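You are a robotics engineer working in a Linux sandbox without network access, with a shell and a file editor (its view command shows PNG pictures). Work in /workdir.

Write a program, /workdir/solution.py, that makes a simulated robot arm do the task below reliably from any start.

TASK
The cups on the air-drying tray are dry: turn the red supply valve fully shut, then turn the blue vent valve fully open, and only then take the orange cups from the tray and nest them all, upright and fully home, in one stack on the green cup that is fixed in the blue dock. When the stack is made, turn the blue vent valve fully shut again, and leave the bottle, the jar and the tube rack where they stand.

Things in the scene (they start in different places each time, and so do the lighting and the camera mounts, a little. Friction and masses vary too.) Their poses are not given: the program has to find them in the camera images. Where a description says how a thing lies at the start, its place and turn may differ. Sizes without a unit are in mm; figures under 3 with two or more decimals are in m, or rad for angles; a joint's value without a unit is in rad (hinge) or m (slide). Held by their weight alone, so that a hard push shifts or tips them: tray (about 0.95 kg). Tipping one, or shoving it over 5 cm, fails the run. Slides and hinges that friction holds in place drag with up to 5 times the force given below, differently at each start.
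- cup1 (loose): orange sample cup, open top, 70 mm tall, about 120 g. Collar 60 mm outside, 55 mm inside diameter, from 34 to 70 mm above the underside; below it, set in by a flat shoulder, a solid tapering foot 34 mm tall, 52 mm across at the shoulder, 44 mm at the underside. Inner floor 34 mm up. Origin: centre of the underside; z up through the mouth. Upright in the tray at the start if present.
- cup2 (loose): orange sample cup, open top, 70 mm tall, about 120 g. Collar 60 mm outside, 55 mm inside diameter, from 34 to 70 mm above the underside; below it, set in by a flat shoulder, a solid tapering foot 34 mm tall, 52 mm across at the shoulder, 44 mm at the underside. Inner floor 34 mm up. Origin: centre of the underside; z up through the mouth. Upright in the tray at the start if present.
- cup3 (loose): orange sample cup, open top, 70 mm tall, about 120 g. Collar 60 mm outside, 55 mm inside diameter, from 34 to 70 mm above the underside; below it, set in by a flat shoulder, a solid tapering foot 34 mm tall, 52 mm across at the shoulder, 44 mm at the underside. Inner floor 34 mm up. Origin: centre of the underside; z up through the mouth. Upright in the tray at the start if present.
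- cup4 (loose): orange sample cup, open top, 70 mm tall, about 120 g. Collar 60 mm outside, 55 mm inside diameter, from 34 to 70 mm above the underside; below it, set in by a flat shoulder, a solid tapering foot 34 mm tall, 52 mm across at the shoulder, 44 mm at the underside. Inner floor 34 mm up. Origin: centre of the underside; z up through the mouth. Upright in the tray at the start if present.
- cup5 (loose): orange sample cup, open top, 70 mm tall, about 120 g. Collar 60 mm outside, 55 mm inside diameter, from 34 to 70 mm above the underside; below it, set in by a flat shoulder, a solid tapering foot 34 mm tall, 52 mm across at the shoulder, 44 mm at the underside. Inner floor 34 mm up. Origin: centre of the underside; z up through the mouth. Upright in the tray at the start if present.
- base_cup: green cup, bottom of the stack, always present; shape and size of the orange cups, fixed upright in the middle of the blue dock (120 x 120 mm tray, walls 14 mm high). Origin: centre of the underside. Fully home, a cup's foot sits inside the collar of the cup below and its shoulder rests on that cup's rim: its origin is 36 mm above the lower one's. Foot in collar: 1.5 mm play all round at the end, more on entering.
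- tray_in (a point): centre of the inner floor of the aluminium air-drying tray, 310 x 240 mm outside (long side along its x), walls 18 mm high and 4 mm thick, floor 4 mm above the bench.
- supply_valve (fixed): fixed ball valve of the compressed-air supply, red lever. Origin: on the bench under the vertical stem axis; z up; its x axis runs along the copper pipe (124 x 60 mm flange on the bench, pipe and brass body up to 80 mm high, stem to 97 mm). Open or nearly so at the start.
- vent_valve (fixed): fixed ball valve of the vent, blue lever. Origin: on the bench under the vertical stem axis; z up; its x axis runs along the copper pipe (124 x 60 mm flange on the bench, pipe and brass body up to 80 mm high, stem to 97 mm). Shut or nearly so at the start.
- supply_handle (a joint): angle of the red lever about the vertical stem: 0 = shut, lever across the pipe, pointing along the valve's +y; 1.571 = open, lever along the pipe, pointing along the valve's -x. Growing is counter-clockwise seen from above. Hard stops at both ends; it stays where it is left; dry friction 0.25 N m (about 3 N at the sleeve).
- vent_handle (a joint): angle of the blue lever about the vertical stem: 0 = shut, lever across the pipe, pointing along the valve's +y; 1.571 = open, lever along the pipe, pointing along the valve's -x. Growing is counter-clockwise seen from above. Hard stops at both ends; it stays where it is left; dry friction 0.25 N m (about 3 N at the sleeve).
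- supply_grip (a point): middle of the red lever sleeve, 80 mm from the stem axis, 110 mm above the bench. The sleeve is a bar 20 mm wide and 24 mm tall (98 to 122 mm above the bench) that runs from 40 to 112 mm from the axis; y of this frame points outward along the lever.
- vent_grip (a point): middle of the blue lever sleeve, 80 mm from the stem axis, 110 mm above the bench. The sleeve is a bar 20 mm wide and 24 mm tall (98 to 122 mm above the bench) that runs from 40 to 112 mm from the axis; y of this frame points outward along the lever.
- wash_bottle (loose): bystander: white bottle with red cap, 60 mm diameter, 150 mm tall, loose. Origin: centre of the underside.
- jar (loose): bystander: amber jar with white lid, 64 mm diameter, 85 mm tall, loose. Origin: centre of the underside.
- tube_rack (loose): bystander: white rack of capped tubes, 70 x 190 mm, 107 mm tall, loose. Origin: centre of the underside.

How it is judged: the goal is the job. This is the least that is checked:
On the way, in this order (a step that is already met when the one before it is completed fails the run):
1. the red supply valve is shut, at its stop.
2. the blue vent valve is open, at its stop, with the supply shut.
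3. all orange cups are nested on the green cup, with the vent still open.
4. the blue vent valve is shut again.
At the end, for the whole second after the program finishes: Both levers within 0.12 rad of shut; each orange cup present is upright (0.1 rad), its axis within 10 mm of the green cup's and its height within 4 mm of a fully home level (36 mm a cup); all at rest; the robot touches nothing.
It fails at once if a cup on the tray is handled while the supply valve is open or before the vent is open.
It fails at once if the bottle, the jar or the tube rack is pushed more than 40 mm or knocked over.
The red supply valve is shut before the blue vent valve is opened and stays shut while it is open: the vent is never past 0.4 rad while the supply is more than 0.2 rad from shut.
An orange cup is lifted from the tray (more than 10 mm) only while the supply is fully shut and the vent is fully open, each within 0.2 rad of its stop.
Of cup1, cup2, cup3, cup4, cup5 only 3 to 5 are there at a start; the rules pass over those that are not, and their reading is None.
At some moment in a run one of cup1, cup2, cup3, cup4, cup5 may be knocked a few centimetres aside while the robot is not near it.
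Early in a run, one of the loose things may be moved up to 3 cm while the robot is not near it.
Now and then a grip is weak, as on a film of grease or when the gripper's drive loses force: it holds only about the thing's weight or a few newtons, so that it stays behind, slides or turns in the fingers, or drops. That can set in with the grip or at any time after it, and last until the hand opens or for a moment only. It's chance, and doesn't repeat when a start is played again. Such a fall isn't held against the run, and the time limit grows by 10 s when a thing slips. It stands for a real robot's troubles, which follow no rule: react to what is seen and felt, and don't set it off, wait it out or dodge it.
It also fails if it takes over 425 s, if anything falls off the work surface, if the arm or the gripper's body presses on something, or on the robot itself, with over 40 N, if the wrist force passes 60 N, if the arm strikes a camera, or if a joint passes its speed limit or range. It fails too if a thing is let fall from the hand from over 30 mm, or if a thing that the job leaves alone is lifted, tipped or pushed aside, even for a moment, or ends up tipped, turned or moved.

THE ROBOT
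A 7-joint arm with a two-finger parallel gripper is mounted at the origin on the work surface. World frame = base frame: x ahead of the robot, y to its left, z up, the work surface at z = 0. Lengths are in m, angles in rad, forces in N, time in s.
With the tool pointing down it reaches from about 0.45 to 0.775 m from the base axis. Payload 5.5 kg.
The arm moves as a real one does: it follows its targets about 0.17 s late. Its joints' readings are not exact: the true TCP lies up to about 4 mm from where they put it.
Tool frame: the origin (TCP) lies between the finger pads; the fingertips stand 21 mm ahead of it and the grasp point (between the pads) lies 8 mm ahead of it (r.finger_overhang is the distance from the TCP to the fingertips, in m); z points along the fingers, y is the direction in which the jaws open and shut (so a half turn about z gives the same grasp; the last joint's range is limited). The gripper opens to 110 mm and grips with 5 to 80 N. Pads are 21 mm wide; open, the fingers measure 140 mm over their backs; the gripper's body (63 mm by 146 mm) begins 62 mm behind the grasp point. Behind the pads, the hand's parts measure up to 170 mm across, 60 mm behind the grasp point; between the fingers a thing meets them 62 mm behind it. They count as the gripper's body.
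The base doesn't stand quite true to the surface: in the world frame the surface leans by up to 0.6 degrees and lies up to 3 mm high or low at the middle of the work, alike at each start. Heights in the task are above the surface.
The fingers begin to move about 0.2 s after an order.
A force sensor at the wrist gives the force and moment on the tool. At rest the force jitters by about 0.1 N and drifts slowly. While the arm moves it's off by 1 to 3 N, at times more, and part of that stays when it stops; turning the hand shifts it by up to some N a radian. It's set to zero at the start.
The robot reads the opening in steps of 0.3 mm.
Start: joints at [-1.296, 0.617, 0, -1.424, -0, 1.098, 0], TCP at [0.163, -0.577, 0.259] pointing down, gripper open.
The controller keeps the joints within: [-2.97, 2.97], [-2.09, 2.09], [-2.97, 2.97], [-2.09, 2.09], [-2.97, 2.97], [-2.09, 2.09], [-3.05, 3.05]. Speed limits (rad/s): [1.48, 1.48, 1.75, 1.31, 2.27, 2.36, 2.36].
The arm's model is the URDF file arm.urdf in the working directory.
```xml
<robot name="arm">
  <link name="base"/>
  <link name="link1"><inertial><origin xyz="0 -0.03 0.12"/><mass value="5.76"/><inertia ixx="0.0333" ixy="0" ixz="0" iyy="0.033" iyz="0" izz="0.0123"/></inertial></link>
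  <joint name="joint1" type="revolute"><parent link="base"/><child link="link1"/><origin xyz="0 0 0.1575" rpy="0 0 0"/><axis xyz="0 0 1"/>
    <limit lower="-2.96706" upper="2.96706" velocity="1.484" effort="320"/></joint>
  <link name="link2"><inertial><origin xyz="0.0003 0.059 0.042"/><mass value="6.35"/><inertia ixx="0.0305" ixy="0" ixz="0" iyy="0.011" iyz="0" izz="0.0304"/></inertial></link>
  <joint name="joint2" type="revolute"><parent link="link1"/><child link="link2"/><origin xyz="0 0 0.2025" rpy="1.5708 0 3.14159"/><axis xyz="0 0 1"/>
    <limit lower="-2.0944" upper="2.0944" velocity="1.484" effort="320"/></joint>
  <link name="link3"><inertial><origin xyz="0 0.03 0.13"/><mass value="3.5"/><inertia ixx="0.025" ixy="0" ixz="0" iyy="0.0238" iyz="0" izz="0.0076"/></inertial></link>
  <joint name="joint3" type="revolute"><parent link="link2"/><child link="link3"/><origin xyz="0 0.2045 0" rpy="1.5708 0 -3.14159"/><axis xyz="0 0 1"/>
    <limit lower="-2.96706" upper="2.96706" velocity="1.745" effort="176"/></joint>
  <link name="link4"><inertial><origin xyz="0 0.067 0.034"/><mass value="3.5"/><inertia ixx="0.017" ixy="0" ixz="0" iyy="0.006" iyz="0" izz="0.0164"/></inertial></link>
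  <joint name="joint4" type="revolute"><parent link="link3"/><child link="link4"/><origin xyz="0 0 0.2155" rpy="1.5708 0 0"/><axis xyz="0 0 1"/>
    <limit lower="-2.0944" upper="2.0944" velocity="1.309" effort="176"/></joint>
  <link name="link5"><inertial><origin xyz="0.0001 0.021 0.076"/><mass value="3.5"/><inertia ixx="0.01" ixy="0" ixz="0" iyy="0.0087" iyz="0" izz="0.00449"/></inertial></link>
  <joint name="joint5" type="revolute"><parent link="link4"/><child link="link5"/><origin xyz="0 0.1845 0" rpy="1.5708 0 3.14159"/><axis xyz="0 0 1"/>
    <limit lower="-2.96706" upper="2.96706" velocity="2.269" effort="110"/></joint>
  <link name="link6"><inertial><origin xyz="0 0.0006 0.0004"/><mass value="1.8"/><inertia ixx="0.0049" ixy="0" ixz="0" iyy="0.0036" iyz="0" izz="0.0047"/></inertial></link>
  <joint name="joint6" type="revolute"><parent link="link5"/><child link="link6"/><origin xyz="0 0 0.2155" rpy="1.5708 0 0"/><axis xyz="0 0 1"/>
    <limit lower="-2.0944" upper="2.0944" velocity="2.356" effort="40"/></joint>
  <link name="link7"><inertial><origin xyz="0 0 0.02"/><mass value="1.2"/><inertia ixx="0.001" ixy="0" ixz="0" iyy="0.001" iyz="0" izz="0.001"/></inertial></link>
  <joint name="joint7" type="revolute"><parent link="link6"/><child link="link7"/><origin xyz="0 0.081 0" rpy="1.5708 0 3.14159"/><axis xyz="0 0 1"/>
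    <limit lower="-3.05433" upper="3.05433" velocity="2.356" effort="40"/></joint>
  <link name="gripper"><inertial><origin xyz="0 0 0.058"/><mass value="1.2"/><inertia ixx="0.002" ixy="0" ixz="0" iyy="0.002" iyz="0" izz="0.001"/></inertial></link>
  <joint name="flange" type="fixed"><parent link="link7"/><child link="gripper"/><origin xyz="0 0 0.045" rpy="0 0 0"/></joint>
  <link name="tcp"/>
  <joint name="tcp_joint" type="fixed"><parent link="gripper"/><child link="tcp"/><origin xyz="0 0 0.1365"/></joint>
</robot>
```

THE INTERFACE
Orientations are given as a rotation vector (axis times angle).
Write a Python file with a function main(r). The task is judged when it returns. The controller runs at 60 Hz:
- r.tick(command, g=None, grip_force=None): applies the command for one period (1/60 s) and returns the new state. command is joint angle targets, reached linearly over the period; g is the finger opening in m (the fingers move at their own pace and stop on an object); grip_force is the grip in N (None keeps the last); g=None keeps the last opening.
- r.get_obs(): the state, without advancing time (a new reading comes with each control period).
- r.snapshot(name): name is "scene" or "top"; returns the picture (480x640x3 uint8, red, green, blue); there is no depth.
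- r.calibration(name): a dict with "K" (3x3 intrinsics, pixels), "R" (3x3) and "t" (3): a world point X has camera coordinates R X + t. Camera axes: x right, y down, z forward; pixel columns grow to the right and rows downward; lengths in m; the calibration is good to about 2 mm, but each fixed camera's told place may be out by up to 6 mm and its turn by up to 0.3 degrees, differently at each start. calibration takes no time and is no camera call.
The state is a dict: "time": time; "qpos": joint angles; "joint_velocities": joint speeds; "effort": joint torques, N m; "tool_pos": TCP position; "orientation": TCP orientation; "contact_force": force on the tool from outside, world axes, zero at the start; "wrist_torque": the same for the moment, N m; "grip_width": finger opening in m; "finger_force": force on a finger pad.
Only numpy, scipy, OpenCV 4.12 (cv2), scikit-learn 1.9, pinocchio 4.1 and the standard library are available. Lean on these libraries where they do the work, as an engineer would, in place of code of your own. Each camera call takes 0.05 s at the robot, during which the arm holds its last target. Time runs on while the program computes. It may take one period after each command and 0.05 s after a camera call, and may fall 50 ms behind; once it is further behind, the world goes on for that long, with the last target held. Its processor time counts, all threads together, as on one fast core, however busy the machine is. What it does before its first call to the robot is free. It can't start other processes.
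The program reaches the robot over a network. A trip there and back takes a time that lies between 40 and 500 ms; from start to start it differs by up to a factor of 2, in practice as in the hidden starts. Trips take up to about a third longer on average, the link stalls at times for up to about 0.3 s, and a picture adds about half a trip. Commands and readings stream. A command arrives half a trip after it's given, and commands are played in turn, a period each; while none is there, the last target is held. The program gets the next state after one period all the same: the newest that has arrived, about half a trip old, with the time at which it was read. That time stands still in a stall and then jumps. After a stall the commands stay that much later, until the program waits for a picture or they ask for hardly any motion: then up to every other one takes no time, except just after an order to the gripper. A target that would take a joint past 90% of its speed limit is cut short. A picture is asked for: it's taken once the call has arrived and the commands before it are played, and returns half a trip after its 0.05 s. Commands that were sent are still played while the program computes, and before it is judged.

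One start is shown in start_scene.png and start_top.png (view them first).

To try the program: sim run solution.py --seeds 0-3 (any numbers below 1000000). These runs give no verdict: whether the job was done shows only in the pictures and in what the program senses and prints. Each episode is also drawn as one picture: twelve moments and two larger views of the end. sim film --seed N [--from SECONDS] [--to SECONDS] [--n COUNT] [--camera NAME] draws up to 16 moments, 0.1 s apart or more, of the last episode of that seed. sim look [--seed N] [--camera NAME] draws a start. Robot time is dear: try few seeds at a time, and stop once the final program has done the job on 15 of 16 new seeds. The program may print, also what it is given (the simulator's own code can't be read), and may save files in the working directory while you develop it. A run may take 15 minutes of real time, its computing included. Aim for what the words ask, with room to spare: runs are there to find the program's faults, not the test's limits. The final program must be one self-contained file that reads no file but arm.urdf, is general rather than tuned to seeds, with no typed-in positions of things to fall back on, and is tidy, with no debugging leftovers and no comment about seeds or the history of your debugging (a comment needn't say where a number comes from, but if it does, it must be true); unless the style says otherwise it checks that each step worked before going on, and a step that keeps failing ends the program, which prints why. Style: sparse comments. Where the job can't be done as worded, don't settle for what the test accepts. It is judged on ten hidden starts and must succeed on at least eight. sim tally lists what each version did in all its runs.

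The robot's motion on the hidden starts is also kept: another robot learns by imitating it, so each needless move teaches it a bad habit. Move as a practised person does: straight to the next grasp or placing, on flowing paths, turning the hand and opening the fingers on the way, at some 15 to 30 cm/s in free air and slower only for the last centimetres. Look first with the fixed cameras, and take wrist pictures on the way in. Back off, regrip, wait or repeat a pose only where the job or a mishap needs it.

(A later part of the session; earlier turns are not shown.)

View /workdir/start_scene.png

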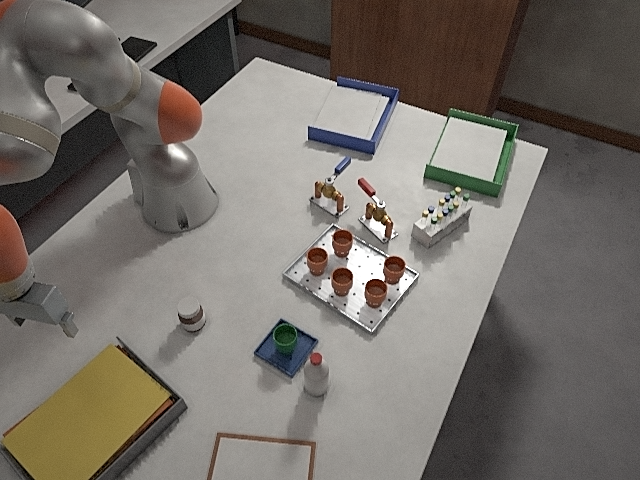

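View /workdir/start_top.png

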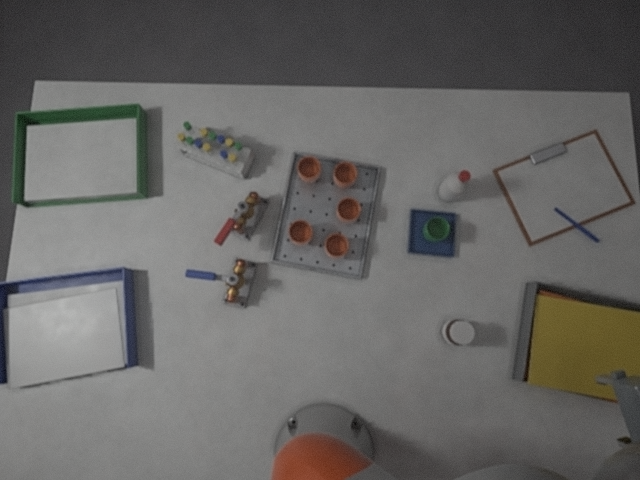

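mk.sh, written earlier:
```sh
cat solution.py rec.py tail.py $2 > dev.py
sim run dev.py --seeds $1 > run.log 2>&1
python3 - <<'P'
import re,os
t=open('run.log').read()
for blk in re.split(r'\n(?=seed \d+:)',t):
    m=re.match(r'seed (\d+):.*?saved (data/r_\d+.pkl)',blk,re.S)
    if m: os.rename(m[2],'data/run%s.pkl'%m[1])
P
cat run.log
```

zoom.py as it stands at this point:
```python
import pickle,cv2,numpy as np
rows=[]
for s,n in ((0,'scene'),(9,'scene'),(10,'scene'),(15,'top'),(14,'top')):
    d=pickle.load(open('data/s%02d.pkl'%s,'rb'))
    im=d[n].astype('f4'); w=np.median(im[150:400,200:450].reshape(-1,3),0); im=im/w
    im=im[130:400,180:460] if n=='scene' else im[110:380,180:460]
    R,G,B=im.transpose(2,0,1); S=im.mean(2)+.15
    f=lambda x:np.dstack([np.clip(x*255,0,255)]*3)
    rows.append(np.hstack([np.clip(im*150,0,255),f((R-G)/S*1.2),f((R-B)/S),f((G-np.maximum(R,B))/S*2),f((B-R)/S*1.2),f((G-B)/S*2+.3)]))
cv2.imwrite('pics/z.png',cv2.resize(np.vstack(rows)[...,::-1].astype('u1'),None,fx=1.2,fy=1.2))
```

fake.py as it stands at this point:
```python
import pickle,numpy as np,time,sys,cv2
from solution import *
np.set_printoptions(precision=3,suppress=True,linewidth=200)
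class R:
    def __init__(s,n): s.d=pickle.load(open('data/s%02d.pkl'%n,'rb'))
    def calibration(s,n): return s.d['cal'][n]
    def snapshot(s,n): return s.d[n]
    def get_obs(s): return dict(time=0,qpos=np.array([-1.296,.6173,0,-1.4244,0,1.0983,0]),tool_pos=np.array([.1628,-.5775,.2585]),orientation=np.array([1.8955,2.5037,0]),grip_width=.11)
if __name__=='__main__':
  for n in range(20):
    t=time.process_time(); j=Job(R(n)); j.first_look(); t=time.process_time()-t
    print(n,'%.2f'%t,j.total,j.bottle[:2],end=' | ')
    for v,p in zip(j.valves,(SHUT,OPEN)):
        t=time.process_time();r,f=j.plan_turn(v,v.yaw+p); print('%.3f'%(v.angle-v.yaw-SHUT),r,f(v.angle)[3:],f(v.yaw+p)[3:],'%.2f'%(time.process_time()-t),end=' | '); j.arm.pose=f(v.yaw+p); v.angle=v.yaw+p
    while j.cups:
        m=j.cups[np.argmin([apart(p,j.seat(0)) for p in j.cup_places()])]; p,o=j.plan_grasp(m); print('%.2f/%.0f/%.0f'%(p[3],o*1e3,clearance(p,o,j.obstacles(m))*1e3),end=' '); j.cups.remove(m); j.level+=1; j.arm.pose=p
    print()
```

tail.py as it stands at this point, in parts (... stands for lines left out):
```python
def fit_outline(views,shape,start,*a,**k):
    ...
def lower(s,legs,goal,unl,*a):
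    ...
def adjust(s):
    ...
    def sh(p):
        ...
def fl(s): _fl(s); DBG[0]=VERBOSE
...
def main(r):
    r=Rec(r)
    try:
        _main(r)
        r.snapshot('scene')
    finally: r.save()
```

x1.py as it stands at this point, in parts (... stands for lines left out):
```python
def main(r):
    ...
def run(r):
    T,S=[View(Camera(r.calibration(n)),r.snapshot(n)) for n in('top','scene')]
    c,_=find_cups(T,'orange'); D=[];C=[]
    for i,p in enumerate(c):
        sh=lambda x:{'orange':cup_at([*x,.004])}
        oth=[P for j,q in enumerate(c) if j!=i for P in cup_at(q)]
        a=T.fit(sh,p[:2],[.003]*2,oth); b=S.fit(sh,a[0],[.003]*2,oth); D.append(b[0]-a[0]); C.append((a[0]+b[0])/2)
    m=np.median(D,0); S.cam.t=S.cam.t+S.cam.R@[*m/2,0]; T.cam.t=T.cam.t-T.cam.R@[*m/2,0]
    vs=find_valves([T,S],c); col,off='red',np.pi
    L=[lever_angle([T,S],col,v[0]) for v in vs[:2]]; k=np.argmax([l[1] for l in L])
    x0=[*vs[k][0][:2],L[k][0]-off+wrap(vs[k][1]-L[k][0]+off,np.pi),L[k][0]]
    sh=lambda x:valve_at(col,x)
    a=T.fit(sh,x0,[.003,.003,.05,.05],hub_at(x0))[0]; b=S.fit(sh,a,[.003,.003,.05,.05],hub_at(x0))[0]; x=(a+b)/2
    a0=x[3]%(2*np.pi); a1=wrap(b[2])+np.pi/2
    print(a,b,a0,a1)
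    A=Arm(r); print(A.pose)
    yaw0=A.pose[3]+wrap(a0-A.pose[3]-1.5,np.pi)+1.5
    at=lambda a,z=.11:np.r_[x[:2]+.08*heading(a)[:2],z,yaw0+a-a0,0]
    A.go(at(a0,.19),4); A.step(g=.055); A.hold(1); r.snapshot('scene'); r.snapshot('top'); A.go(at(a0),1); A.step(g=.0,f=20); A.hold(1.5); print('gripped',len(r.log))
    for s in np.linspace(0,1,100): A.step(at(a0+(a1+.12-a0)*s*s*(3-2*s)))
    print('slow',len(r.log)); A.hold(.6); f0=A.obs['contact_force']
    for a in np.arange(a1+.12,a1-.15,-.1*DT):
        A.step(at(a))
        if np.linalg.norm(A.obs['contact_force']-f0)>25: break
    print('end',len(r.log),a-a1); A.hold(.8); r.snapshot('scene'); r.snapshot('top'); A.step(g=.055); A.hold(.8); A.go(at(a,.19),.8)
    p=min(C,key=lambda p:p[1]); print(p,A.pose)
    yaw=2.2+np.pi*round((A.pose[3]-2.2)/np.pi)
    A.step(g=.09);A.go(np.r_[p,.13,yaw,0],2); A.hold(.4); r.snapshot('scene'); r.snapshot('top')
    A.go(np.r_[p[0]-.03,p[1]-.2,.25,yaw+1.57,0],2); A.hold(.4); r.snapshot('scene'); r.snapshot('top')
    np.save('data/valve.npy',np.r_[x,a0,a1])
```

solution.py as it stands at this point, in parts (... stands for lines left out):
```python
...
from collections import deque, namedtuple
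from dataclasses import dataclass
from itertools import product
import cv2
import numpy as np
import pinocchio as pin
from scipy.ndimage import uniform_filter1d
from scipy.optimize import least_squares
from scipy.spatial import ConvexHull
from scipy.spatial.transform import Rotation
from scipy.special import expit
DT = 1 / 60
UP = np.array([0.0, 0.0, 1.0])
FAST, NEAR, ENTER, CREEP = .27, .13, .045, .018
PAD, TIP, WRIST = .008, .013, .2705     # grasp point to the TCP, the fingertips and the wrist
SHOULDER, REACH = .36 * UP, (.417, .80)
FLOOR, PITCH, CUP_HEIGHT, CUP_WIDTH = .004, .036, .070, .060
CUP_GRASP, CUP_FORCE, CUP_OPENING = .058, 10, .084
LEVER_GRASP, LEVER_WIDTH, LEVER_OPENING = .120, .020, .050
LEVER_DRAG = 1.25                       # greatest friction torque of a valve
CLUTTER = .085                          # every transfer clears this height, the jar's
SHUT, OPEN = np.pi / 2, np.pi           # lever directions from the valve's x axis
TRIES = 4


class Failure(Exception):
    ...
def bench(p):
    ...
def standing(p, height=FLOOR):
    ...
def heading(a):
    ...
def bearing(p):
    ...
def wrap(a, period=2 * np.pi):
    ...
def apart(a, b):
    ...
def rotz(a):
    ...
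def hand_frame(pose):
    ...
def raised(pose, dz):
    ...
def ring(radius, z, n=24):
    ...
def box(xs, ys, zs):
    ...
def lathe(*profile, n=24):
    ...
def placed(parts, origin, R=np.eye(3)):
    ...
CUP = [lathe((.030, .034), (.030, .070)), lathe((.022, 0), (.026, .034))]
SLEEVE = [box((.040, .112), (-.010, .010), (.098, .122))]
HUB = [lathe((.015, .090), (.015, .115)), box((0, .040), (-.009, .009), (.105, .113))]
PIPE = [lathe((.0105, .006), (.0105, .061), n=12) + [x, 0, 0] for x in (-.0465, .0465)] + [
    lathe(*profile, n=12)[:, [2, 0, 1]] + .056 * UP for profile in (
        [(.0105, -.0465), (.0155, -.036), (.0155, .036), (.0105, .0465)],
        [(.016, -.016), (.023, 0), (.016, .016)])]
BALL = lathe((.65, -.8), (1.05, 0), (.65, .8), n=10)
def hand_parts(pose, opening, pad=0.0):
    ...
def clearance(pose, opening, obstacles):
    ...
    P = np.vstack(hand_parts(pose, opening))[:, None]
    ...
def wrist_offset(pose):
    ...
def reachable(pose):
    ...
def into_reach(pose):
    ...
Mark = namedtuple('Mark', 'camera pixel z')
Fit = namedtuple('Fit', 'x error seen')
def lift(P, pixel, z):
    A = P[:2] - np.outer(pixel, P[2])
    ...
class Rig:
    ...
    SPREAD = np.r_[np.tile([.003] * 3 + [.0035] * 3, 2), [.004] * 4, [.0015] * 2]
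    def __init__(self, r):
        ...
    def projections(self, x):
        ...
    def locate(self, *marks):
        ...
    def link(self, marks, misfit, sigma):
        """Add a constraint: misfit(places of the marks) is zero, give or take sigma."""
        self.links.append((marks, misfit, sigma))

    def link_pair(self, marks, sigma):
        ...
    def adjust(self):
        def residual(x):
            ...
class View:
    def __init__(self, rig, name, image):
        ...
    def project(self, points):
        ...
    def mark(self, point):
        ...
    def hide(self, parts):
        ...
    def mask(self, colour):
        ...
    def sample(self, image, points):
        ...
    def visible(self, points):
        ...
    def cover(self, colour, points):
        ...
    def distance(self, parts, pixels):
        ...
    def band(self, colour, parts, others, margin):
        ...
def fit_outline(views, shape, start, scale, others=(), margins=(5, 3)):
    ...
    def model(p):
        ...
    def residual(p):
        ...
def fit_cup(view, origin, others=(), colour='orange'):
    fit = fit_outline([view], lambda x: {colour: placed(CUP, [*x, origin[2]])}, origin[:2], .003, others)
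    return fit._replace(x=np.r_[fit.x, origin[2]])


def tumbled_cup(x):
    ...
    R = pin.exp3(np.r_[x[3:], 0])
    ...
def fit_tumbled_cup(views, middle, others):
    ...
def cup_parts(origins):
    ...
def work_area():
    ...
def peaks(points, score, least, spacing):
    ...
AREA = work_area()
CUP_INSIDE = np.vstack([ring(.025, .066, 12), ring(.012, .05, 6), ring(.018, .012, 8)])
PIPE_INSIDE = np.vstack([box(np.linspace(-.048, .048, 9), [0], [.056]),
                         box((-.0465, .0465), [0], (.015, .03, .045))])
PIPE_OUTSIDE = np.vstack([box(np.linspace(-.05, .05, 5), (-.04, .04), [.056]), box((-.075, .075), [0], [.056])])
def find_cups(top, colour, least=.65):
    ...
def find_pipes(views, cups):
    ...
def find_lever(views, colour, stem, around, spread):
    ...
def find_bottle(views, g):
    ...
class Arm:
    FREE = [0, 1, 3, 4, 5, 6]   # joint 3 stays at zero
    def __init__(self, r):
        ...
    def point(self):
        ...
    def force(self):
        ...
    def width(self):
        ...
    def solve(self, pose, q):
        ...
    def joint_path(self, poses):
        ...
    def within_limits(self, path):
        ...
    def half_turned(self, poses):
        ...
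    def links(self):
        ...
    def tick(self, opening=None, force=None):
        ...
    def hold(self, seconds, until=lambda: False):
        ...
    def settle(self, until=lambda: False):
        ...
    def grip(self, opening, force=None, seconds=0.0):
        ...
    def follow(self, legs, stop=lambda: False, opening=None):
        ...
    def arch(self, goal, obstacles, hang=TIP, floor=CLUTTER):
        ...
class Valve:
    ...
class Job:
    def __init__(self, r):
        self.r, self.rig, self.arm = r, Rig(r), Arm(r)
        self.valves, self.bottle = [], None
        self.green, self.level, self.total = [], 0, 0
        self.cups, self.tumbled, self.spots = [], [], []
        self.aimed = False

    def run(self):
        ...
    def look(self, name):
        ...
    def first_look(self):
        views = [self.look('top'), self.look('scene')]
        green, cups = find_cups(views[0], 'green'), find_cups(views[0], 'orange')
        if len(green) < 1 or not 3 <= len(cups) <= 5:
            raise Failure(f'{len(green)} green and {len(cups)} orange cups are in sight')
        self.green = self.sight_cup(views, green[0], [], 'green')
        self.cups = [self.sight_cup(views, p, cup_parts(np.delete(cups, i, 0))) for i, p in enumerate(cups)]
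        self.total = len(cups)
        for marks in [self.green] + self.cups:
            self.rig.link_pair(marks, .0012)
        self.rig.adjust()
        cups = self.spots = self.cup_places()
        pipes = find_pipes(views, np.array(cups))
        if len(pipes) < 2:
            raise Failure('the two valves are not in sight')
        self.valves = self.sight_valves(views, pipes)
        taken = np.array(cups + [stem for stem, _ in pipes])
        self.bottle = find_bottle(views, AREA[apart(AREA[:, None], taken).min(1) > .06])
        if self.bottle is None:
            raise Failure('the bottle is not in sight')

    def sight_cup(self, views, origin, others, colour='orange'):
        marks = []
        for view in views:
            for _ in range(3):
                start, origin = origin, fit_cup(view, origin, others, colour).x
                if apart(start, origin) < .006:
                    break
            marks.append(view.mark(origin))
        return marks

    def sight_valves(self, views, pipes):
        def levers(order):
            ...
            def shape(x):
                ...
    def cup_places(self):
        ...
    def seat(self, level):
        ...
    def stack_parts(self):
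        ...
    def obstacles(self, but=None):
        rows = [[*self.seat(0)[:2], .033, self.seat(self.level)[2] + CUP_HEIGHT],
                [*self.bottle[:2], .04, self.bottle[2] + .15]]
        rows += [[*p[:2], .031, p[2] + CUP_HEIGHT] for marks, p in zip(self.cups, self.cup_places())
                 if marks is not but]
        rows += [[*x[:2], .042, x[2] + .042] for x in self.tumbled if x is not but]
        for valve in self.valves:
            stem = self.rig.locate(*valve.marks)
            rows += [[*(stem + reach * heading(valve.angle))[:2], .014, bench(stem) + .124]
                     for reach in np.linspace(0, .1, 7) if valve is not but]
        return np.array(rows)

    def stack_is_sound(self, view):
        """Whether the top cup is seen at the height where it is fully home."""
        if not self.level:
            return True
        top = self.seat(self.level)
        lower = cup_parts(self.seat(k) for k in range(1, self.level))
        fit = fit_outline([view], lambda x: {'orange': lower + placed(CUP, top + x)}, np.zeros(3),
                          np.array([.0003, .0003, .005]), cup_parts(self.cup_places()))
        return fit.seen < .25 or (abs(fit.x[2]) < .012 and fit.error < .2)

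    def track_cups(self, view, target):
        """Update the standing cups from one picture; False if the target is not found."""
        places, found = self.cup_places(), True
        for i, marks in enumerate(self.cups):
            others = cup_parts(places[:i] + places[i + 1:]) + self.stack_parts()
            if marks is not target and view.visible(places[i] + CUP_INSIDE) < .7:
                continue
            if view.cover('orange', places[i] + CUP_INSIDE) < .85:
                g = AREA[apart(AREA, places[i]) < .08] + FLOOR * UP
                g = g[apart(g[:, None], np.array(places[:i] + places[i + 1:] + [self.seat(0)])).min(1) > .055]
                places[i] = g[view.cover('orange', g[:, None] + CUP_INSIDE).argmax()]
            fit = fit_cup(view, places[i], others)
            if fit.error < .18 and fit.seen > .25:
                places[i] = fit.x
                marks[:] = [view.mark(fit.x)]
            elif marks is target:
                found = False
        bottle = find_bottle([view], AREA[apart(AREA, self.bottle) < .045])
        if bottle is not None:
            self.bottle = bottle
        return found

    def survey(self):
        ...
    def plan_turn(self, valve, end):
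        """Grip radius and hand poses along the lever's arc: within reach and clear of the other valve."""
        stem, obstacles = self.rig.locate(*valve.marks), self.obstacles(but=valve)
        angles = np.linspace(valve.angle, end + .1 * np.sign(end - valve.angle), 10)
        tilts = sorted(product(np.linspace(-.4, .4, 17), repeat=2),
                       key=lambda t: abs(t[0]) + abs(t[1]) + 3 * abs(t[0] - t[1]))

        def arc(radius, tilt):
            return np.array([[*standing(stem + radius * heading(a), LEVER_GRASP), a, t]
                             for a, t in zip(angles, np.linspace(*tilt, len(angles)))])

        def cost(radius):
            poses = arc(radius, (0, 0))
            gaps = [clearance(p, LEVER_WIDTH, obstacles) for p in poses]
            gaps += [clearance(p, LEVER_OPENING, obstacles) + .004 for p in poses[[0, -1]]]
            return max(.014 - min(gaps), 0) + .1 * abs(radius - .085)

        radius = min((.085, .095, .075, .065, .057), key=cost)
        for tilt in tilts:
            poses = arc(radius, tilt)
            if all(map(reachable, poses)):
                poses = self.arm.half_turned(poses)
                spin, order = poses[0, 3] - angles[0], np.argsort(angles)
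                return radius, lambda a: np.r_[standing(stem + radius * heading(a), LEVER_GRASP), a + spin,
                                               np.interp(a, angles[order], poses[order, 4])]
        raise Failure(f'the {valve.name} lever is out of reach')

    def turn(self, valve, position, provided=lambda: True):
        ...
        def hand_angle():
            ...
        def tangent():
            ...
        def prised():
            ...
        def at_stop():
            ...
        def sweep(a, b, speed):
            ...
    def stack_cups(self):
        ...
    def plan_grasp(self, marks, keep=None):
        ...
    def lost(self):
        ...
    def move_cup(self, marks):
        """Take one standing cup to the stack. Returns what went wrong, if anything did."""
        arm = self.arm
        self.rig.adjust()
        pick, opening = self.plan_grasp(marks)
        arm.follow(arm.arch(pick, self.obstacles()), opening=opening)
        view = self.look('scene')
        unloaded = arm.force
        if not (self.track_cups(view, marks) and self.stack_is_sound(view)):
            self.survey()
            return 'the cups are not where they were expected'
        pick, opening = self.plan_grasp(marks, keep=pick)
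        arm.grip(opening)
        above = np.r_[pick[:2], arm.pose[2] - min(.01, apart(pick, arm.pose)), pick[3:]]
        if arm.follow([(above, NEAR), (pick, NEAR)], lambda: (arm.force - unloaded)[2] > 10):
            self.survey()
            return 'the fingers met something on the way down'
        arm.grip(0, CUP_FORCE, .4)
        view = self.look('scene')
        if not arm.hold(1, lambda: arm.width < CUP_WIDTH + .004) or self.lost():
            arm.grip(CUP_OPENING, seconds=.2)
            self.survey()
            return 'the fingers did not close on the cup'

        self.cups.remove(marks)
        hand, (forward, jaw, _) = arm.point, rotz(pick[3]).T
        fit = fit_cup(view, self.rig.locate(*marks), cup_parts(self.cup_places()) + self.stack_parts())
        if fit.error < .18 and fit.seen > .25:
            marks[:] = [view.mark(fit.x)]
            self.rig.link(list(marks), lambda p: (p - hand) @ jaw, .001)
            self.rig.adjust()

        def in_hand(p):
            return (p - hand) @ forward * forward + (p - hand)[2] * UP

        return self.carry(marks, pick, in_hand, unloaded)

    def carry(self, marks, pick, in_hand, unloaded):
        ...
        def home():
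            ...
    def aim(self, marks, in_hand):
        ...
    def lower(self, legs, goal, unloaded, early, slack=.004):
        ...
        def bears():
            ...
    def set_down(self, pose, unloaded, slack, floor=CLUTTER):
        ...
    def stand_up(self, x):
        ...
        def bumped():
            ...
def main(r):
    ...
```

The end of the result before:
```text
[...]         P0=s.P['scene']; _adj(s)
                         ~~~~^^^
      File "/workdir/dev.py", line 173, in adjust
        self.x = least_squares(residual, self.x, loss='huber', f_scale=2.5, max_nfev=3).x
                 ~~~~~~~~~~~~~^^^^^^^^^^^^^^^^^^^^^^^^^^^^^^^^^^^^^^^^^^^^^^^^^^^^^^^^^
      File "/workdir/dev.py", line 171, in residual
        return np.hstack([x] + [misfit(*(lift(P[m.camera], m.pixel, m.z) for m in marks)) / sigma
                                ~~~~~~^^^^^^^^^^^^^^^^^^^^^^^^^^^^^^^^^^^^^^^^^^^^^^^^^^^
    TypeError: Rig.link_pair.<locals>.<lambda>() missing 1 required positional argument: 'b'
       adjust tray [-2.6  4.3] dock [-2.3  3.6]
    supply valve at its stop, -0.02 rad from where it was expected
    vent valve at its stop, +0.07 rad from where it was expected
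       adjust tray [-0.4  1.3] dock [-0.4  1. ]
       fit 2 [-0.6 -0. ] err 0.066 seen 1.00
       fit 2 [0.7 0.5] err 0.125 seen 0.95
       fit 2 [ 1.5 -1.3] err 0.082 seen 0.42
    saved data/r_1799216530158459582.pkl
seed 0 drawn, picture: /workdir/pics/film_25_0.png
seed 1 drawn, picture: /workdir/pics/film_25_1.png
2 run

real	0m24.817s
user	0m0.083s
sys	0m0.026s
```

```bash
cd /workdir; sed -i 's/self.links.append((marks, misfit, sigma))/self.links.append((tuple(marks), misfit, sigma))/; s/self.rig.link(list(marks),/self.rig.link(marks,/' solution.py; time bash mk.sh 0-1
```

```text
seed 0: ran (52.33 s, 0.84 s of it while the program computed)
  peaks (forces smoothed over 0.04 s; joint_speed as a share of its limit): {'wrist_N': 38.03, 'joint_speed': 0.68}
  printed:
       adjust tray [ 3.2 -4.1] dock [ 3.2 -3.3]
    supply valve at its stop, +0.01 rad from where it was expected
    vent valve at its stop, +0.04 rad from where it was expected
       adjust tray [3.2 0.4] dock [3.5 0.8]
       fit 2 [-0.3  0.5] err 0.082 seen 1.00
       fit 2 [0. 0.] err 0.086 seen 0.88
       fit 2 [-1.   0.7] err 0.064 seen 0.39
       adjust tray [0.4 0.2] dock [0.6 0.2]
       fit 2 [-0.5 -0.3] err 0.061 seen 0.36
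      lower t=23.4 touch 0.7  F end [ 2.1  0.2 13.7] max [ 2.1  0.7 13.7] w 60.7 yaw 2.04 trip 0.35
    cup 1 of 3 is nested
       fit 2 [-0.  -0.3] err 0.094 seen 0.90
       fit 3 [-0.5 -0.1  4.2] err 0.094 seen 1.00
       fit 2 [1.  0.6] err 0.054 seen 0.40
       adjust tray [-0.4 -0.1] dock [-0.2 -0.1]
      lower t=28.8 touch 0.0  F end [-0.6  0.4  2.2] max [0.9 0.8 2.2] w 5.0 yaw 2.04 trip 0.41
    cup 2: slipped out of the fingers
       fit 2 [-0.6  0.2] err 0.084 seen 0.99
       fit 3 [-0.4 -0.1  4.2] err 0.094 seen 1.00
       fit 2 [0.9 0.5] err 0.057 seen 0.40
      lower t=35.5 touch 2.3  F end [ 3.1  2.5 18.7] max [ 3.3  2.5 19.6] w 59.8 yaw 2.04 trip 0.40
    cup 2 of 3 is nested
       fit 2 [-0.3 -0.4] err 0.083 seen 0.98
       fit 3 [-0.7 -1.2  2.4] err 0.118 seen 1.00
       fit 2 [-0.3  1.5] err 0.062 seen 0.41
      lower t=43.6 touch 0.3  F end [0.5 0.7 9.4] max [2.4 1.1 9.4] w 60.7 yaw 2.04 trip 0.37
    cup 3 of 3 is nested
       fit 3 [-1.8 -2.5  6.1] err 0.124 seen 1.00
    vent valve at its stop, +0.02 rad from where it was expected
    done
    saved data/r_1799216624535759586.pkl
seed 1: ran (57.82 s, 0.58 s of it while the program computed)
  peaks (forces smoothed over 0.04 s; joint_speed as a share of its limit): {'wrist_N': 36.68, 'joint_speed': 0.68}
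  printed:
       adjust tray [-2.6  4.3] dock [-2.3  3.7]
    supply valve at its stop, -0.02 rad from where it was expected
    vent valve at its stop, +0.07 rad from where it was expected
       adjust tray [-0.4  1.5] dock [-0.4  1.2]
       fit 2 [-0.6  0.1] err 0.067 seen 1.00
       fit 2 [0.7 0.4] err 0.124 seen 0.95
       fit 2 [ 1.7 -1.2] err 0.080 seen 0.42
       adjust tray [-0.7 -0.5] dock [-0.7 -0.5]
       fit 2 [-1.   0.5] err 0.070 seen 0.38
       adjust tray [ 0.1 -0.1] dock [ 0.8 -0.5]
      lower t=23.5 touch 1.2  F end [-2.4 -0.4 12.1] max [ 2.4  0.7 12.1] w 60.9 yaw 5.17 trip 0.26
    cup 1 of 4 is nested
       fit 2 [-0.4  0.4] err 0.078 seen 0.92
       fit 2 [ 0.2 -0.3] err 0.063 seen 0.96
       fit 3 [-0.5  0.   5. ] err 0.095 seen 1.00
       fit 2 [-0.1  0.6] err 0.054 seen 0.42
      lower t=31.4 touch 0.8  F end [-2.  -1.7 16.1] max [ 2.   1.7 16.1] w 61.2 yaw 5.17 trip 0.29
    cup 2 of 4 is nested
       fit 2 [-0.3  0.2] err 0.064 seen 0.99
       fit 2 [0.1 0.1] err 0.070 seen 1.00
       fit 3 [-0.1 -0.7  3.4] err 0.121 seen 1.00
       fit 2 [ 0.7 -0. ] err 0.068 seen 0.44
      lower t=39.7 touch 0.6  F end [-1.4 -0.9 13.6] max [ 1.4  0.9 13.6] w 60.9 yaw 5.17 trip 0.28
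    cup 3 of 4 is nested
       fit 2 [  9.4 -25.8] err 0.094 seen 0.55
       fit 3 [-0.2 -1.   4.4] err 0.118 seen 1.00
       fit 2 [ 1.6 -2.7] err 0.063 seen 0.46
      lower t=48.5 touch 1.1  F end [-0.3 -1.8 15.1] max [ 1.9  2.1 15.1] w 60.7 yaw 5.17 trip 0.28
    cup 4 of 4 is nested
       fit 3 [ 0.2 -0.7  5.9] err 0.126 seen 1.00
    vent valve at its stop, +0.01 rad from where it was expected
    done
    saved data/r_1799216626972395361.pkl
seed 0 drawn, picture: /workdir/pics/film_27_0.png
seed 1 drawn, picture: /workdir/pics/film_27_1.png
2 run

real	1m33.547s
user	0m0.071s
sys	0m0.018s
```

View /workdir/pics/film_27_1.png

```bash
cd /workdir; cat > plot.py <<'E'
import pickle,sys,numpy as np,cv2
d=pickle.load(open('data/run%s.pkl'%sys.argv[1],'rb')); L=[l[3] for l in d['log']]
t=np.array([o['time'] for o in L]); P=np.array([o['tool_pos'] for o in L]); F=np.array([o['contact_force'] for o in L]); w=np.array([o['grip_width'] for o in L])
tu,i=np.unique(t,return_index=True); tt=np.arange(0,t[-1],.05); Pi=np.array([np.interp(tt,tu,c) for c in P[i].T]).T
v=np.linalg.norm(np.gradient(Pi,.05,axis=0),axis=1)
t0,t1=(float(sys.argv[2]),float(sys.argv[3])) if len(sys.argv)>2 else (0,t[-1])
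im=np.full((900,1800,3),255,'u1'); X=lambda t:(t-t0)/(t1-t0)*1800
for k in range(int(t0),int(t1)+1): cv2.line(im,(int(X(k)),0),(int(X(k)),900),(230,230,230)); cv2.putText(im,str(k),(int(X(k)),12),0,.4,(0,0,0))
def pl(t,y,y0,s,c): cv2.polylines(im,[np.c_[X(t),y0-y*s].astype('i4')],False,c); cv2.line(im,(0,y0),(1800,y0),(180,180,180))
pl(tt,v,220,600,(0,0,0)); pl(t,P[:,2],480,800,(255,0,0)); pl(t,w,620,1200,(0,120,0))
for k,c in enumerate(((0,0,255),(0,160,0),(255,0,0))): pl(t,F[:,k],770,4,c)
for p in d['pics']: cv2.circle(im,(int(X(p[2]['time'])),230),4,(0,0,255),-1)
cv2.imwrite('pics/z.png',im); print('idle share',(v<.005).mean())
E
python3 plot.py 1
```

View /workdir/pics/z.png

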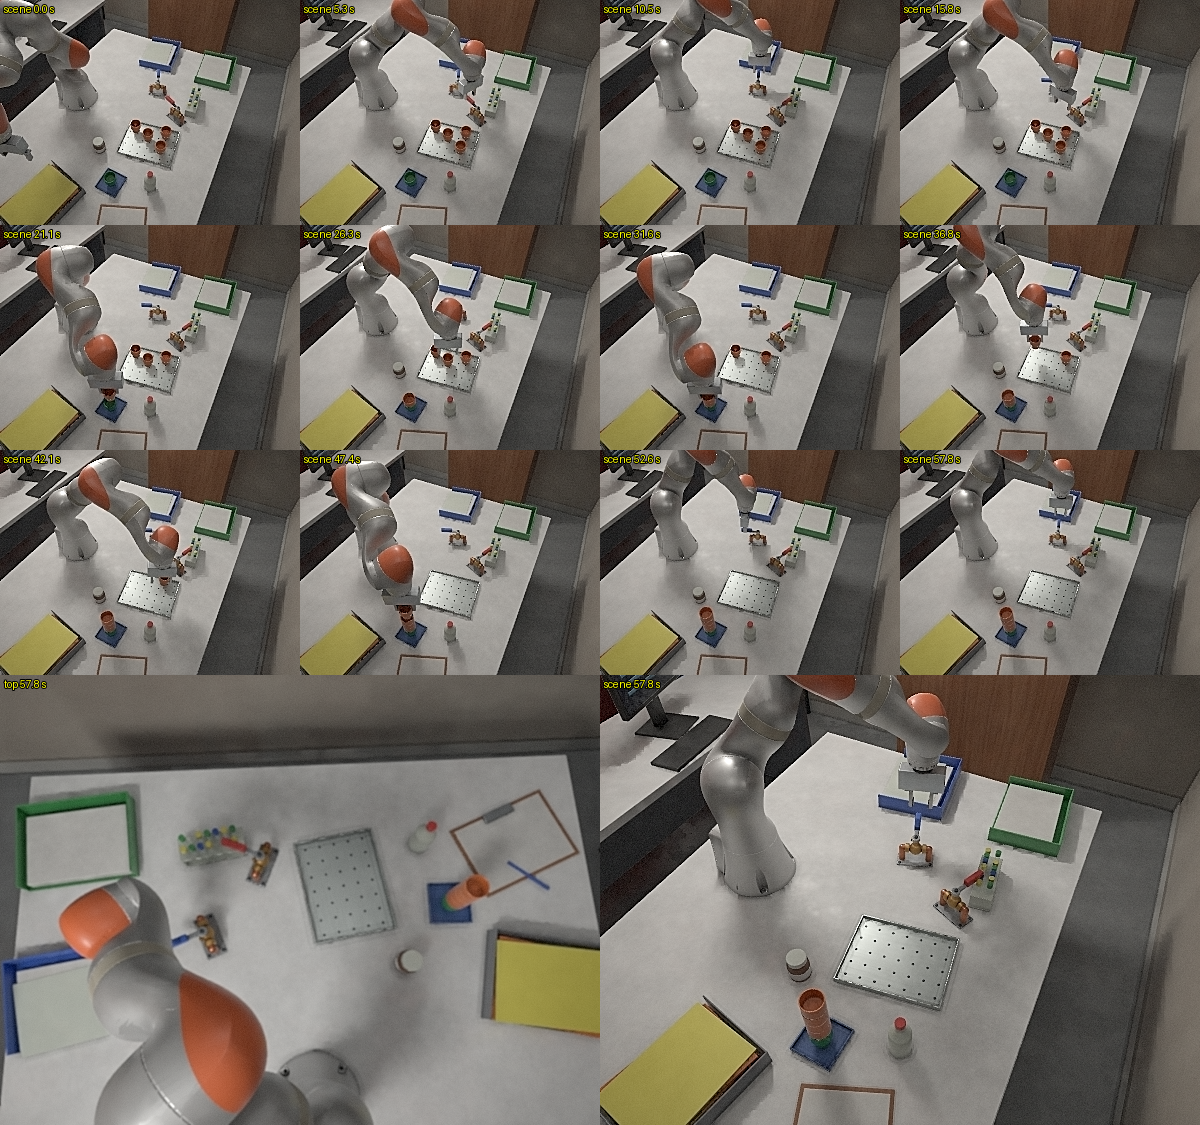

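```text
idle share 0.18425760286225404
```

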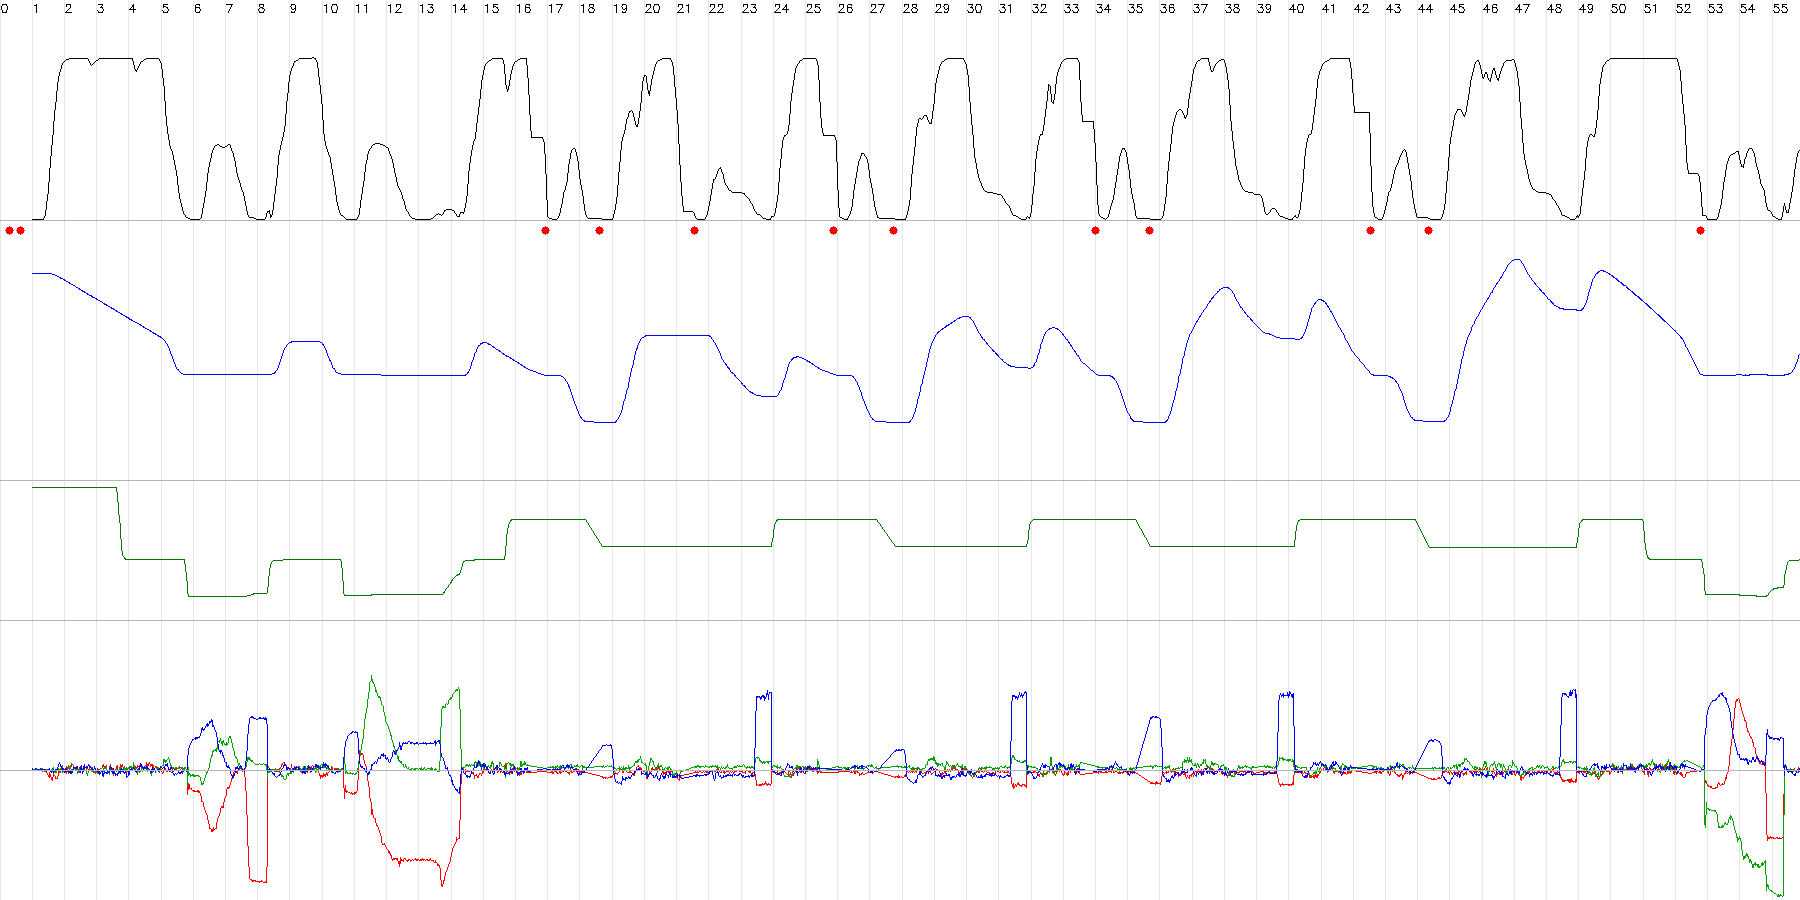

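```bash
cd /workdir; cat > pics.py <<'E'
import pickle,sys,numpy as np,cv2
d=pickle.load(open('data/run%s.pkl'%sys.argv[1],'rb'))
idx=[int(a) for a in sys.argv[2].split(',')]
print([(i,p[0][0],round(p[2]['time'],1)) for i,p in enumerate(d['pics'])])
ims=[cv2.resize(d['pics'][i][1][120:440,170:490] if d['pics'][i][0]=='scene' else d['pics'][i][1][70:390,170:490],None,fx=2,fy=2,interpolation=cv2.INTER_CUBIC) for i in idx]
while len(ims)%3: ims.append(ims[0]*0)
cv2.imwrite('pics/z.png',np.vstack([np.hstack(ims[i:i+3]) for i in range(0,len(ims),3)])[...,::-1])
E
python3 pics.py 1 1,4,7,9,10,-1
```

View /workdir/pics/z.png

```text
[(0, 't', 0.3), (1, 's', 0.7), (2, 's', 16.9), (3, 's', 18.6), (4, 's', 21.6), (5, 's', 25.9), (6, 's', 27.7), (7, 's', 34.0), (8, 's', 35.7), (9, 's', 42.5), (10, 's', 44.3), (11, 's', 52.8), (12, 's', 56.3)]
```

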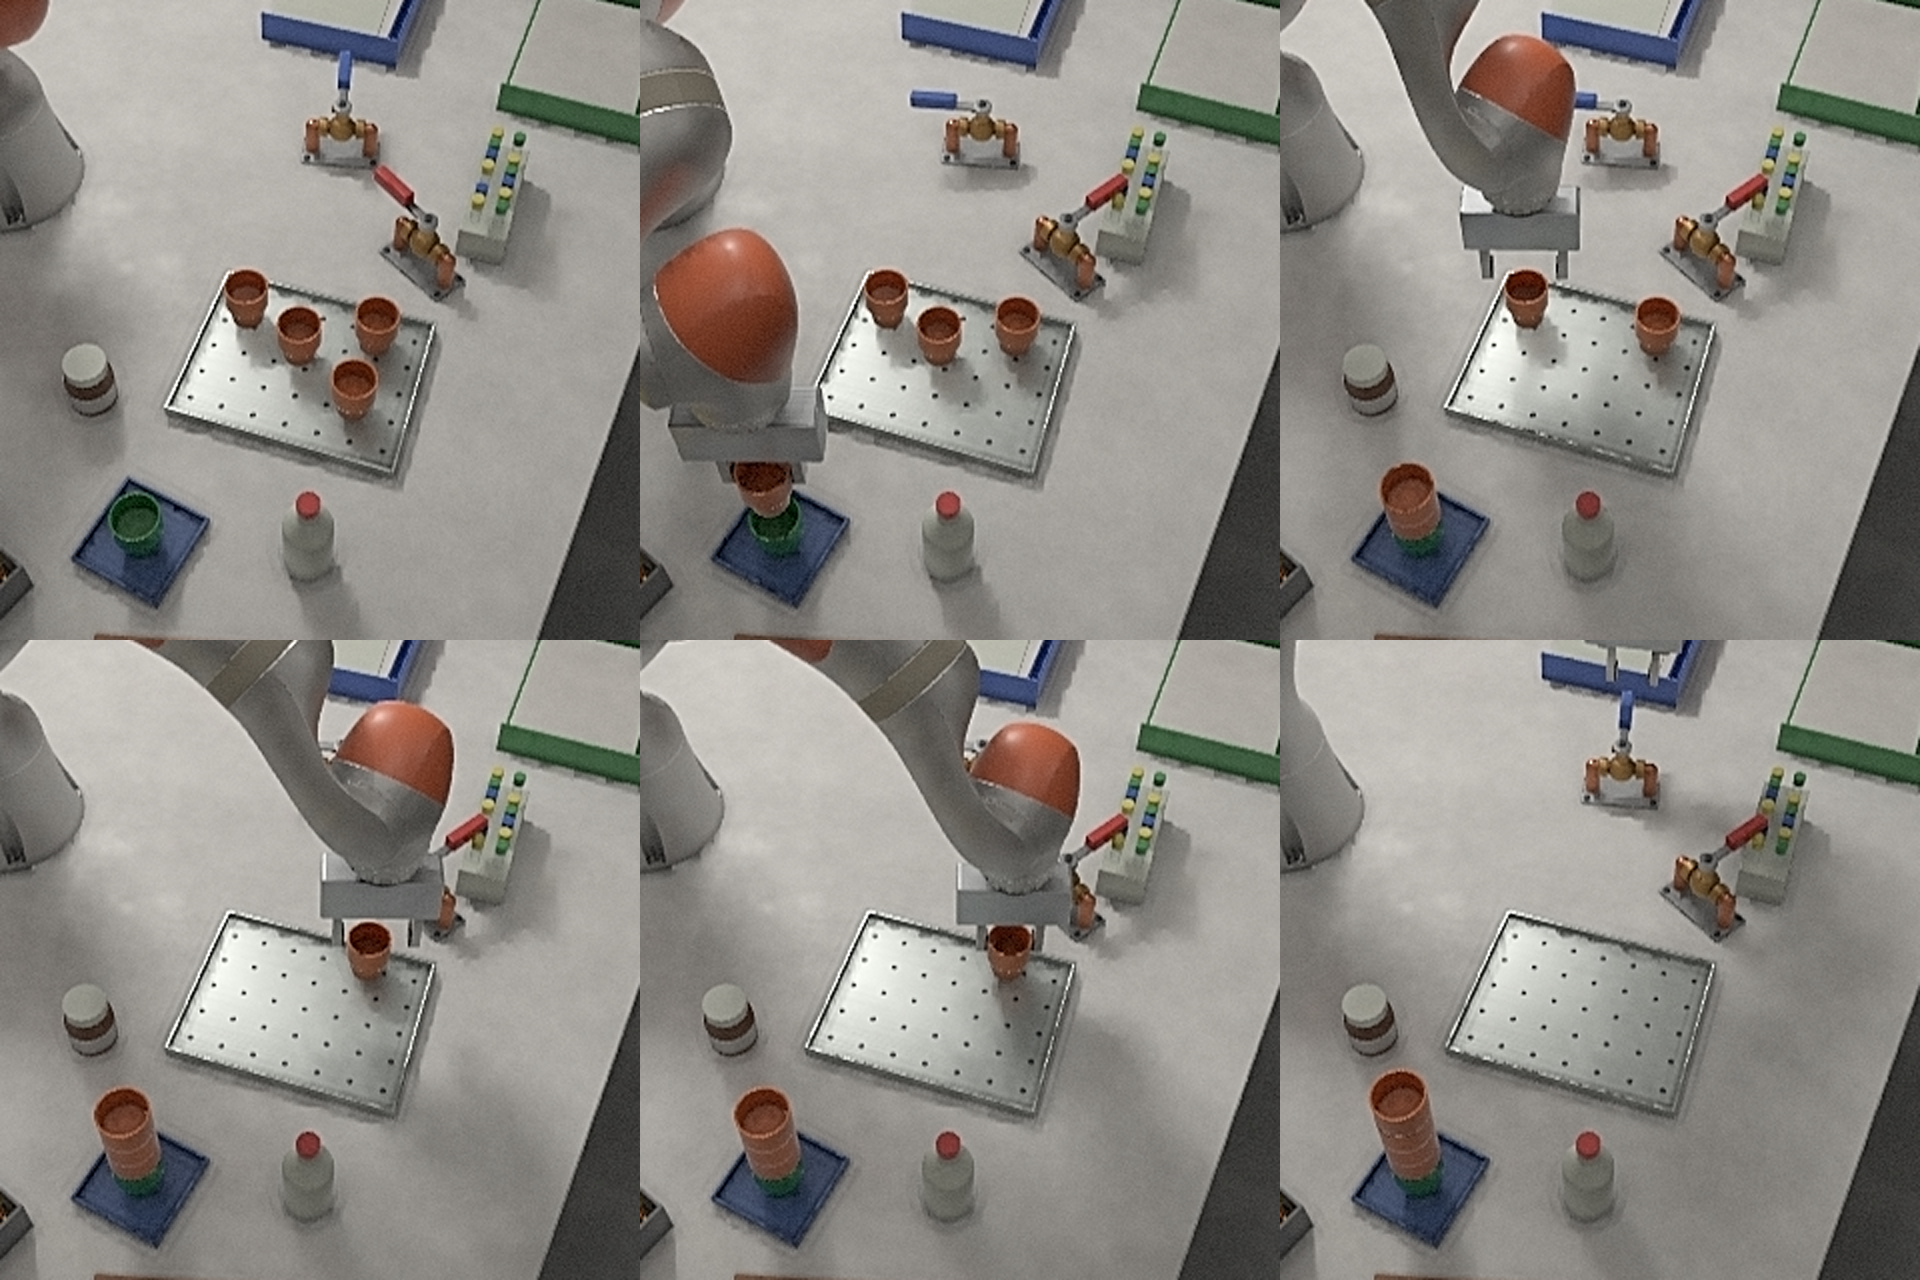

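```bash
cd /workdir; python3 - <<'E'
s=open('solution.py').read()
def rep(a,b):
    global s
    assert s.count(a)==1,(s.count(a),a); s=s.replace(a,b)
rep("""    fit = fit_outline([view], lambda x: {colour: placed(CUP, [*x, origin[2]])}, origin[:2], .003, others)
    return fit._replace(x=np.r_[fit.x, origin[2]])
""","""    for _ in range(3):
        start = origin
        fit = fit_outline([view], lambda x: {colour: placed(CUP, [*x, start[2]])}, start[:2], .003, others)
        origin = np.r_[fit.x, start[2]]
        if apart(start, origin) < .006:
            break
    return fit._replace(x=origin)
""")
rep("""            for _ in range(3):
                start, origin = origin, fit_cup(view, origin, others, colour).x
                if apart(start, origin) < .006:
                    break
""","""            origin = fit_cup(view, origin, others, colour).x
""")
rep("""                places[i] = g[view.cover('orange', g[:, None] + CUP_INSIDE).argmax()]
""","""                inside = g[:, None] + CUP_INSIDE
                places[i] = g[((view.cover('orange', inside) - .5) * view.visible(inside)).argmax()]
""")
rep("LEVER_OPENING = .120,","LEVER_OPENING = .124,")
rep("(.085, .095, .075, .065, .057)","(.085, .095, .075, .065)")
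rep("""

# Motion
""",'''

def find_tube_caps(views, g):
    caps = []
    for colour in ('metal', 'green', 'blue'):
        near = g[views[0].sample(views[0].mask(colour), g + .103 * UP) > .5][:, None]
        score = np.mean([v.cover(colour, near + ring(.003, .103, 4)) - v.cover(colour, near + ring(.018, .103, 12))
                         for v in views], axis=0)
        caps += list(near[peaks(near[:, 0], score, .7, .015), 0])
    return caps


# Motion
''')
rep("self.valves, self.bottle = [], None","self.valves, self.caps, self.bottle = [], [], None")
rep("""        self.bottle = find_bottle(views, AREA[apart(AREA[:, None], taken).min(1) > .06])
""","""        free = AREA[apart(AREA[:, None], taken).min(1) > .06]
        self.caps, self.bottle = find_tube_caps(views, free), find_bottle(views, free)
""")
rep("""        for valve in self.valves:
            stem =""","""        rows += [[*p[:2], .01, p[2] + .107] for p in self.caps]
        for valve in self.valves:
            stem =""")
rep("""        top = self.seat(self.level)
        lower = cup_parts(self.seat(k) for k in range(1, self.level))
        fit = fit_outline([view], lambda x: {'orange': lower + placed(CUP, top + x)}, np.zeros(3),
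                          np.array([.0003, .0003, .005]), cup_parts(self.cup_places()))
        return fit.seen < .25 or (abs(fit.x[2]) < .012 and fit.error < .2)
""","""        lowest, top = CUP[0][:24] + self.seat(1), CUP[0][24:] + self.seat(self.level)
        fit = fit_outline([view], lambda x: {'orange': [np.vstack([lowest, top + x])]}, np.zeros(3),
                          np.array([.0003, .0003, .005]), cup_parts(self.cup_places()))
        return fit.seen < .25 or (abs(fit.x[2]) < .010 and fit.error < .2)
""")
open('solution.py','w').write(s)
s=open('fake.py').read()
s=s.replace("j.bottle[:2],end","len(j.caps),end").replace("print('%.3f'%(v.angle-v.yaw-SHUT),r,f(v.angle)[3:],f(v.yaw+p)[3:],'%.2f'%(time.process_time()-t),end=' | ')","O=j.obstacles(v); O[:,3]+=.02; print(r,'%.0f %.0f'%(1e3*clearance(f(v.angle),.05,O),1e3*clearance(f(v.yaw+p),.05,O)),end=' | ')")
open('fake.py','w').write(s)
s=open('tail.py').read()
s=s.replace("r.snapshot('scene')","r.snapshot('scene'); r.snapshot('top')")
open('tail.py','w').write(s)
E
OMP_NUM_THREADS=1 python3 fake.py; bash mk.sh 3
```

```text
0 1.18 3 12 | 0.085 159 92 | 0.085 26 40 | 2.04/84/67 2.04/84/29 2.04/84/113 
1 1.26 4 15 | 0.085 56 -3 | 0.085 170 221 | 4.29/84/21 5.17/84/17 5.17/84/62 5.17/84/87 
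2 1.21 4 12 | 0.085 47 36 | 0.085 77 81 | 2.05/84/26 2.05/84/34 2.05/84/47 2.05/84/97 
3 1.07 4 13 | 0.075 74 16 | 0.095 26 14 | 2.05/84/23 2.05/84/36 2.05/84/105 2.05/84/92 
4 1.17 5 15 | 0.085 201 97 | 0.085 17 56 | 2.07/84/23 2.07/84/31 2.07/84/20 2.07/84/89 2.07/84/158 
5 1.01 3 12 | 0.085 78 71 | 0.085 119 155 | 2.02/84/47 2.02/84/53 2.02/84/86 
6 1.23 5 13 | 0.085 57 79 | 0.065 30 50 | 2.03/84/43 2.03/84/31 2.03/84/25 2.03/84/88 2.03/84/207 
7 1.05 3 14 | 0.085 250 192 | 0.085 18 56 | 2.02/84/18 2.02/84/26 2.02/84/48 
8 1.09 4 13 | 0.085 41 42 | 0.085 46 129 | 3.30/84/25 2.08/84/37 2.08/84/66 2.08/84/82 
9 1.21 4 11 | 0.085 40 45 | 0.085 43 176 | 2.02/84/23 2.02/84/18 2.02/84/48 2.02/84/85 
10 0.93 4 12 | 0.085 112 35 | 0.085 41 40 | 5.15/84/38 5.15/84/28 5.15/84/33 5.15/84/54 
11 0.77 3 13 | 0.085 171 158 | 0.085 89 60 | 1.36/84/14 2.06/84/45 2.06/84/183 
12 1.23 5 12 | 0.085 41 45 | 0.085 47 141 | 2.04/84/27 2.04/84/30 2.21/84/12 2.04/84/79 2.04/84/155 
13 1.33 4 14 | 0.085 73 33 | 0.085 16 48 | 2.07/84/28 2.07/84/46 2.07/84/21 2.07/84/159 
14 1.06 5 12 | 0.085 41 47 | 0.085 51 188 | 1.68/84/18 2.03/84/35 2.03/84/14 2.03/84/47 2.03/84/82 
15 0.92 3 12 | 0.085 54 56 | 0.085 140 169 | 2.01/84/10 2.01/84/74 2.01/84/137 
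16 1.25 4 12 | 0.085 92 56 | 0.085 135 90 | 4.66/84/19 5.18/84/40 5.18/84/48 5.18/84/87 
17 1.34 5 14 | 0.085 116 57 | 0.085 16 39 | 2.05/84/21 2.05/84/47 1.35/84/19 2.05/84/77 2.05/84/109 
18 1.17 4 11 | 0.085 92 51 | 0.085 182 140 | 2.05/84/17 2.05/84/28 2.05/84/69 2.05/84/125 
19 1.14 4 13 | 0.085 109 133 | 0.095 29 56 | 2.76/84/13 2.06/84/14 2.06/84/49 2.06/84/86 
seed 3: stopped at 12.20 s: the force at the wrist passed 60 N (12.2 s, 0.5 s of it while the program computed)
  peaks (forces smoothed over 0.04 s; joint_speed as a share of its limit): {'wrist_N': 60.11, 'joint_speed': 0.67}
  printed:
       adjust tray [-1.1  1. ] dock [-1.1  0.1]
    supply valve at its stop, -0.01 rad from where it was expected
    saved data/r_1799216759344688126.pkl
seed 3 drawn, picture: /workdir/pics/film_28_3.png
1 run
```

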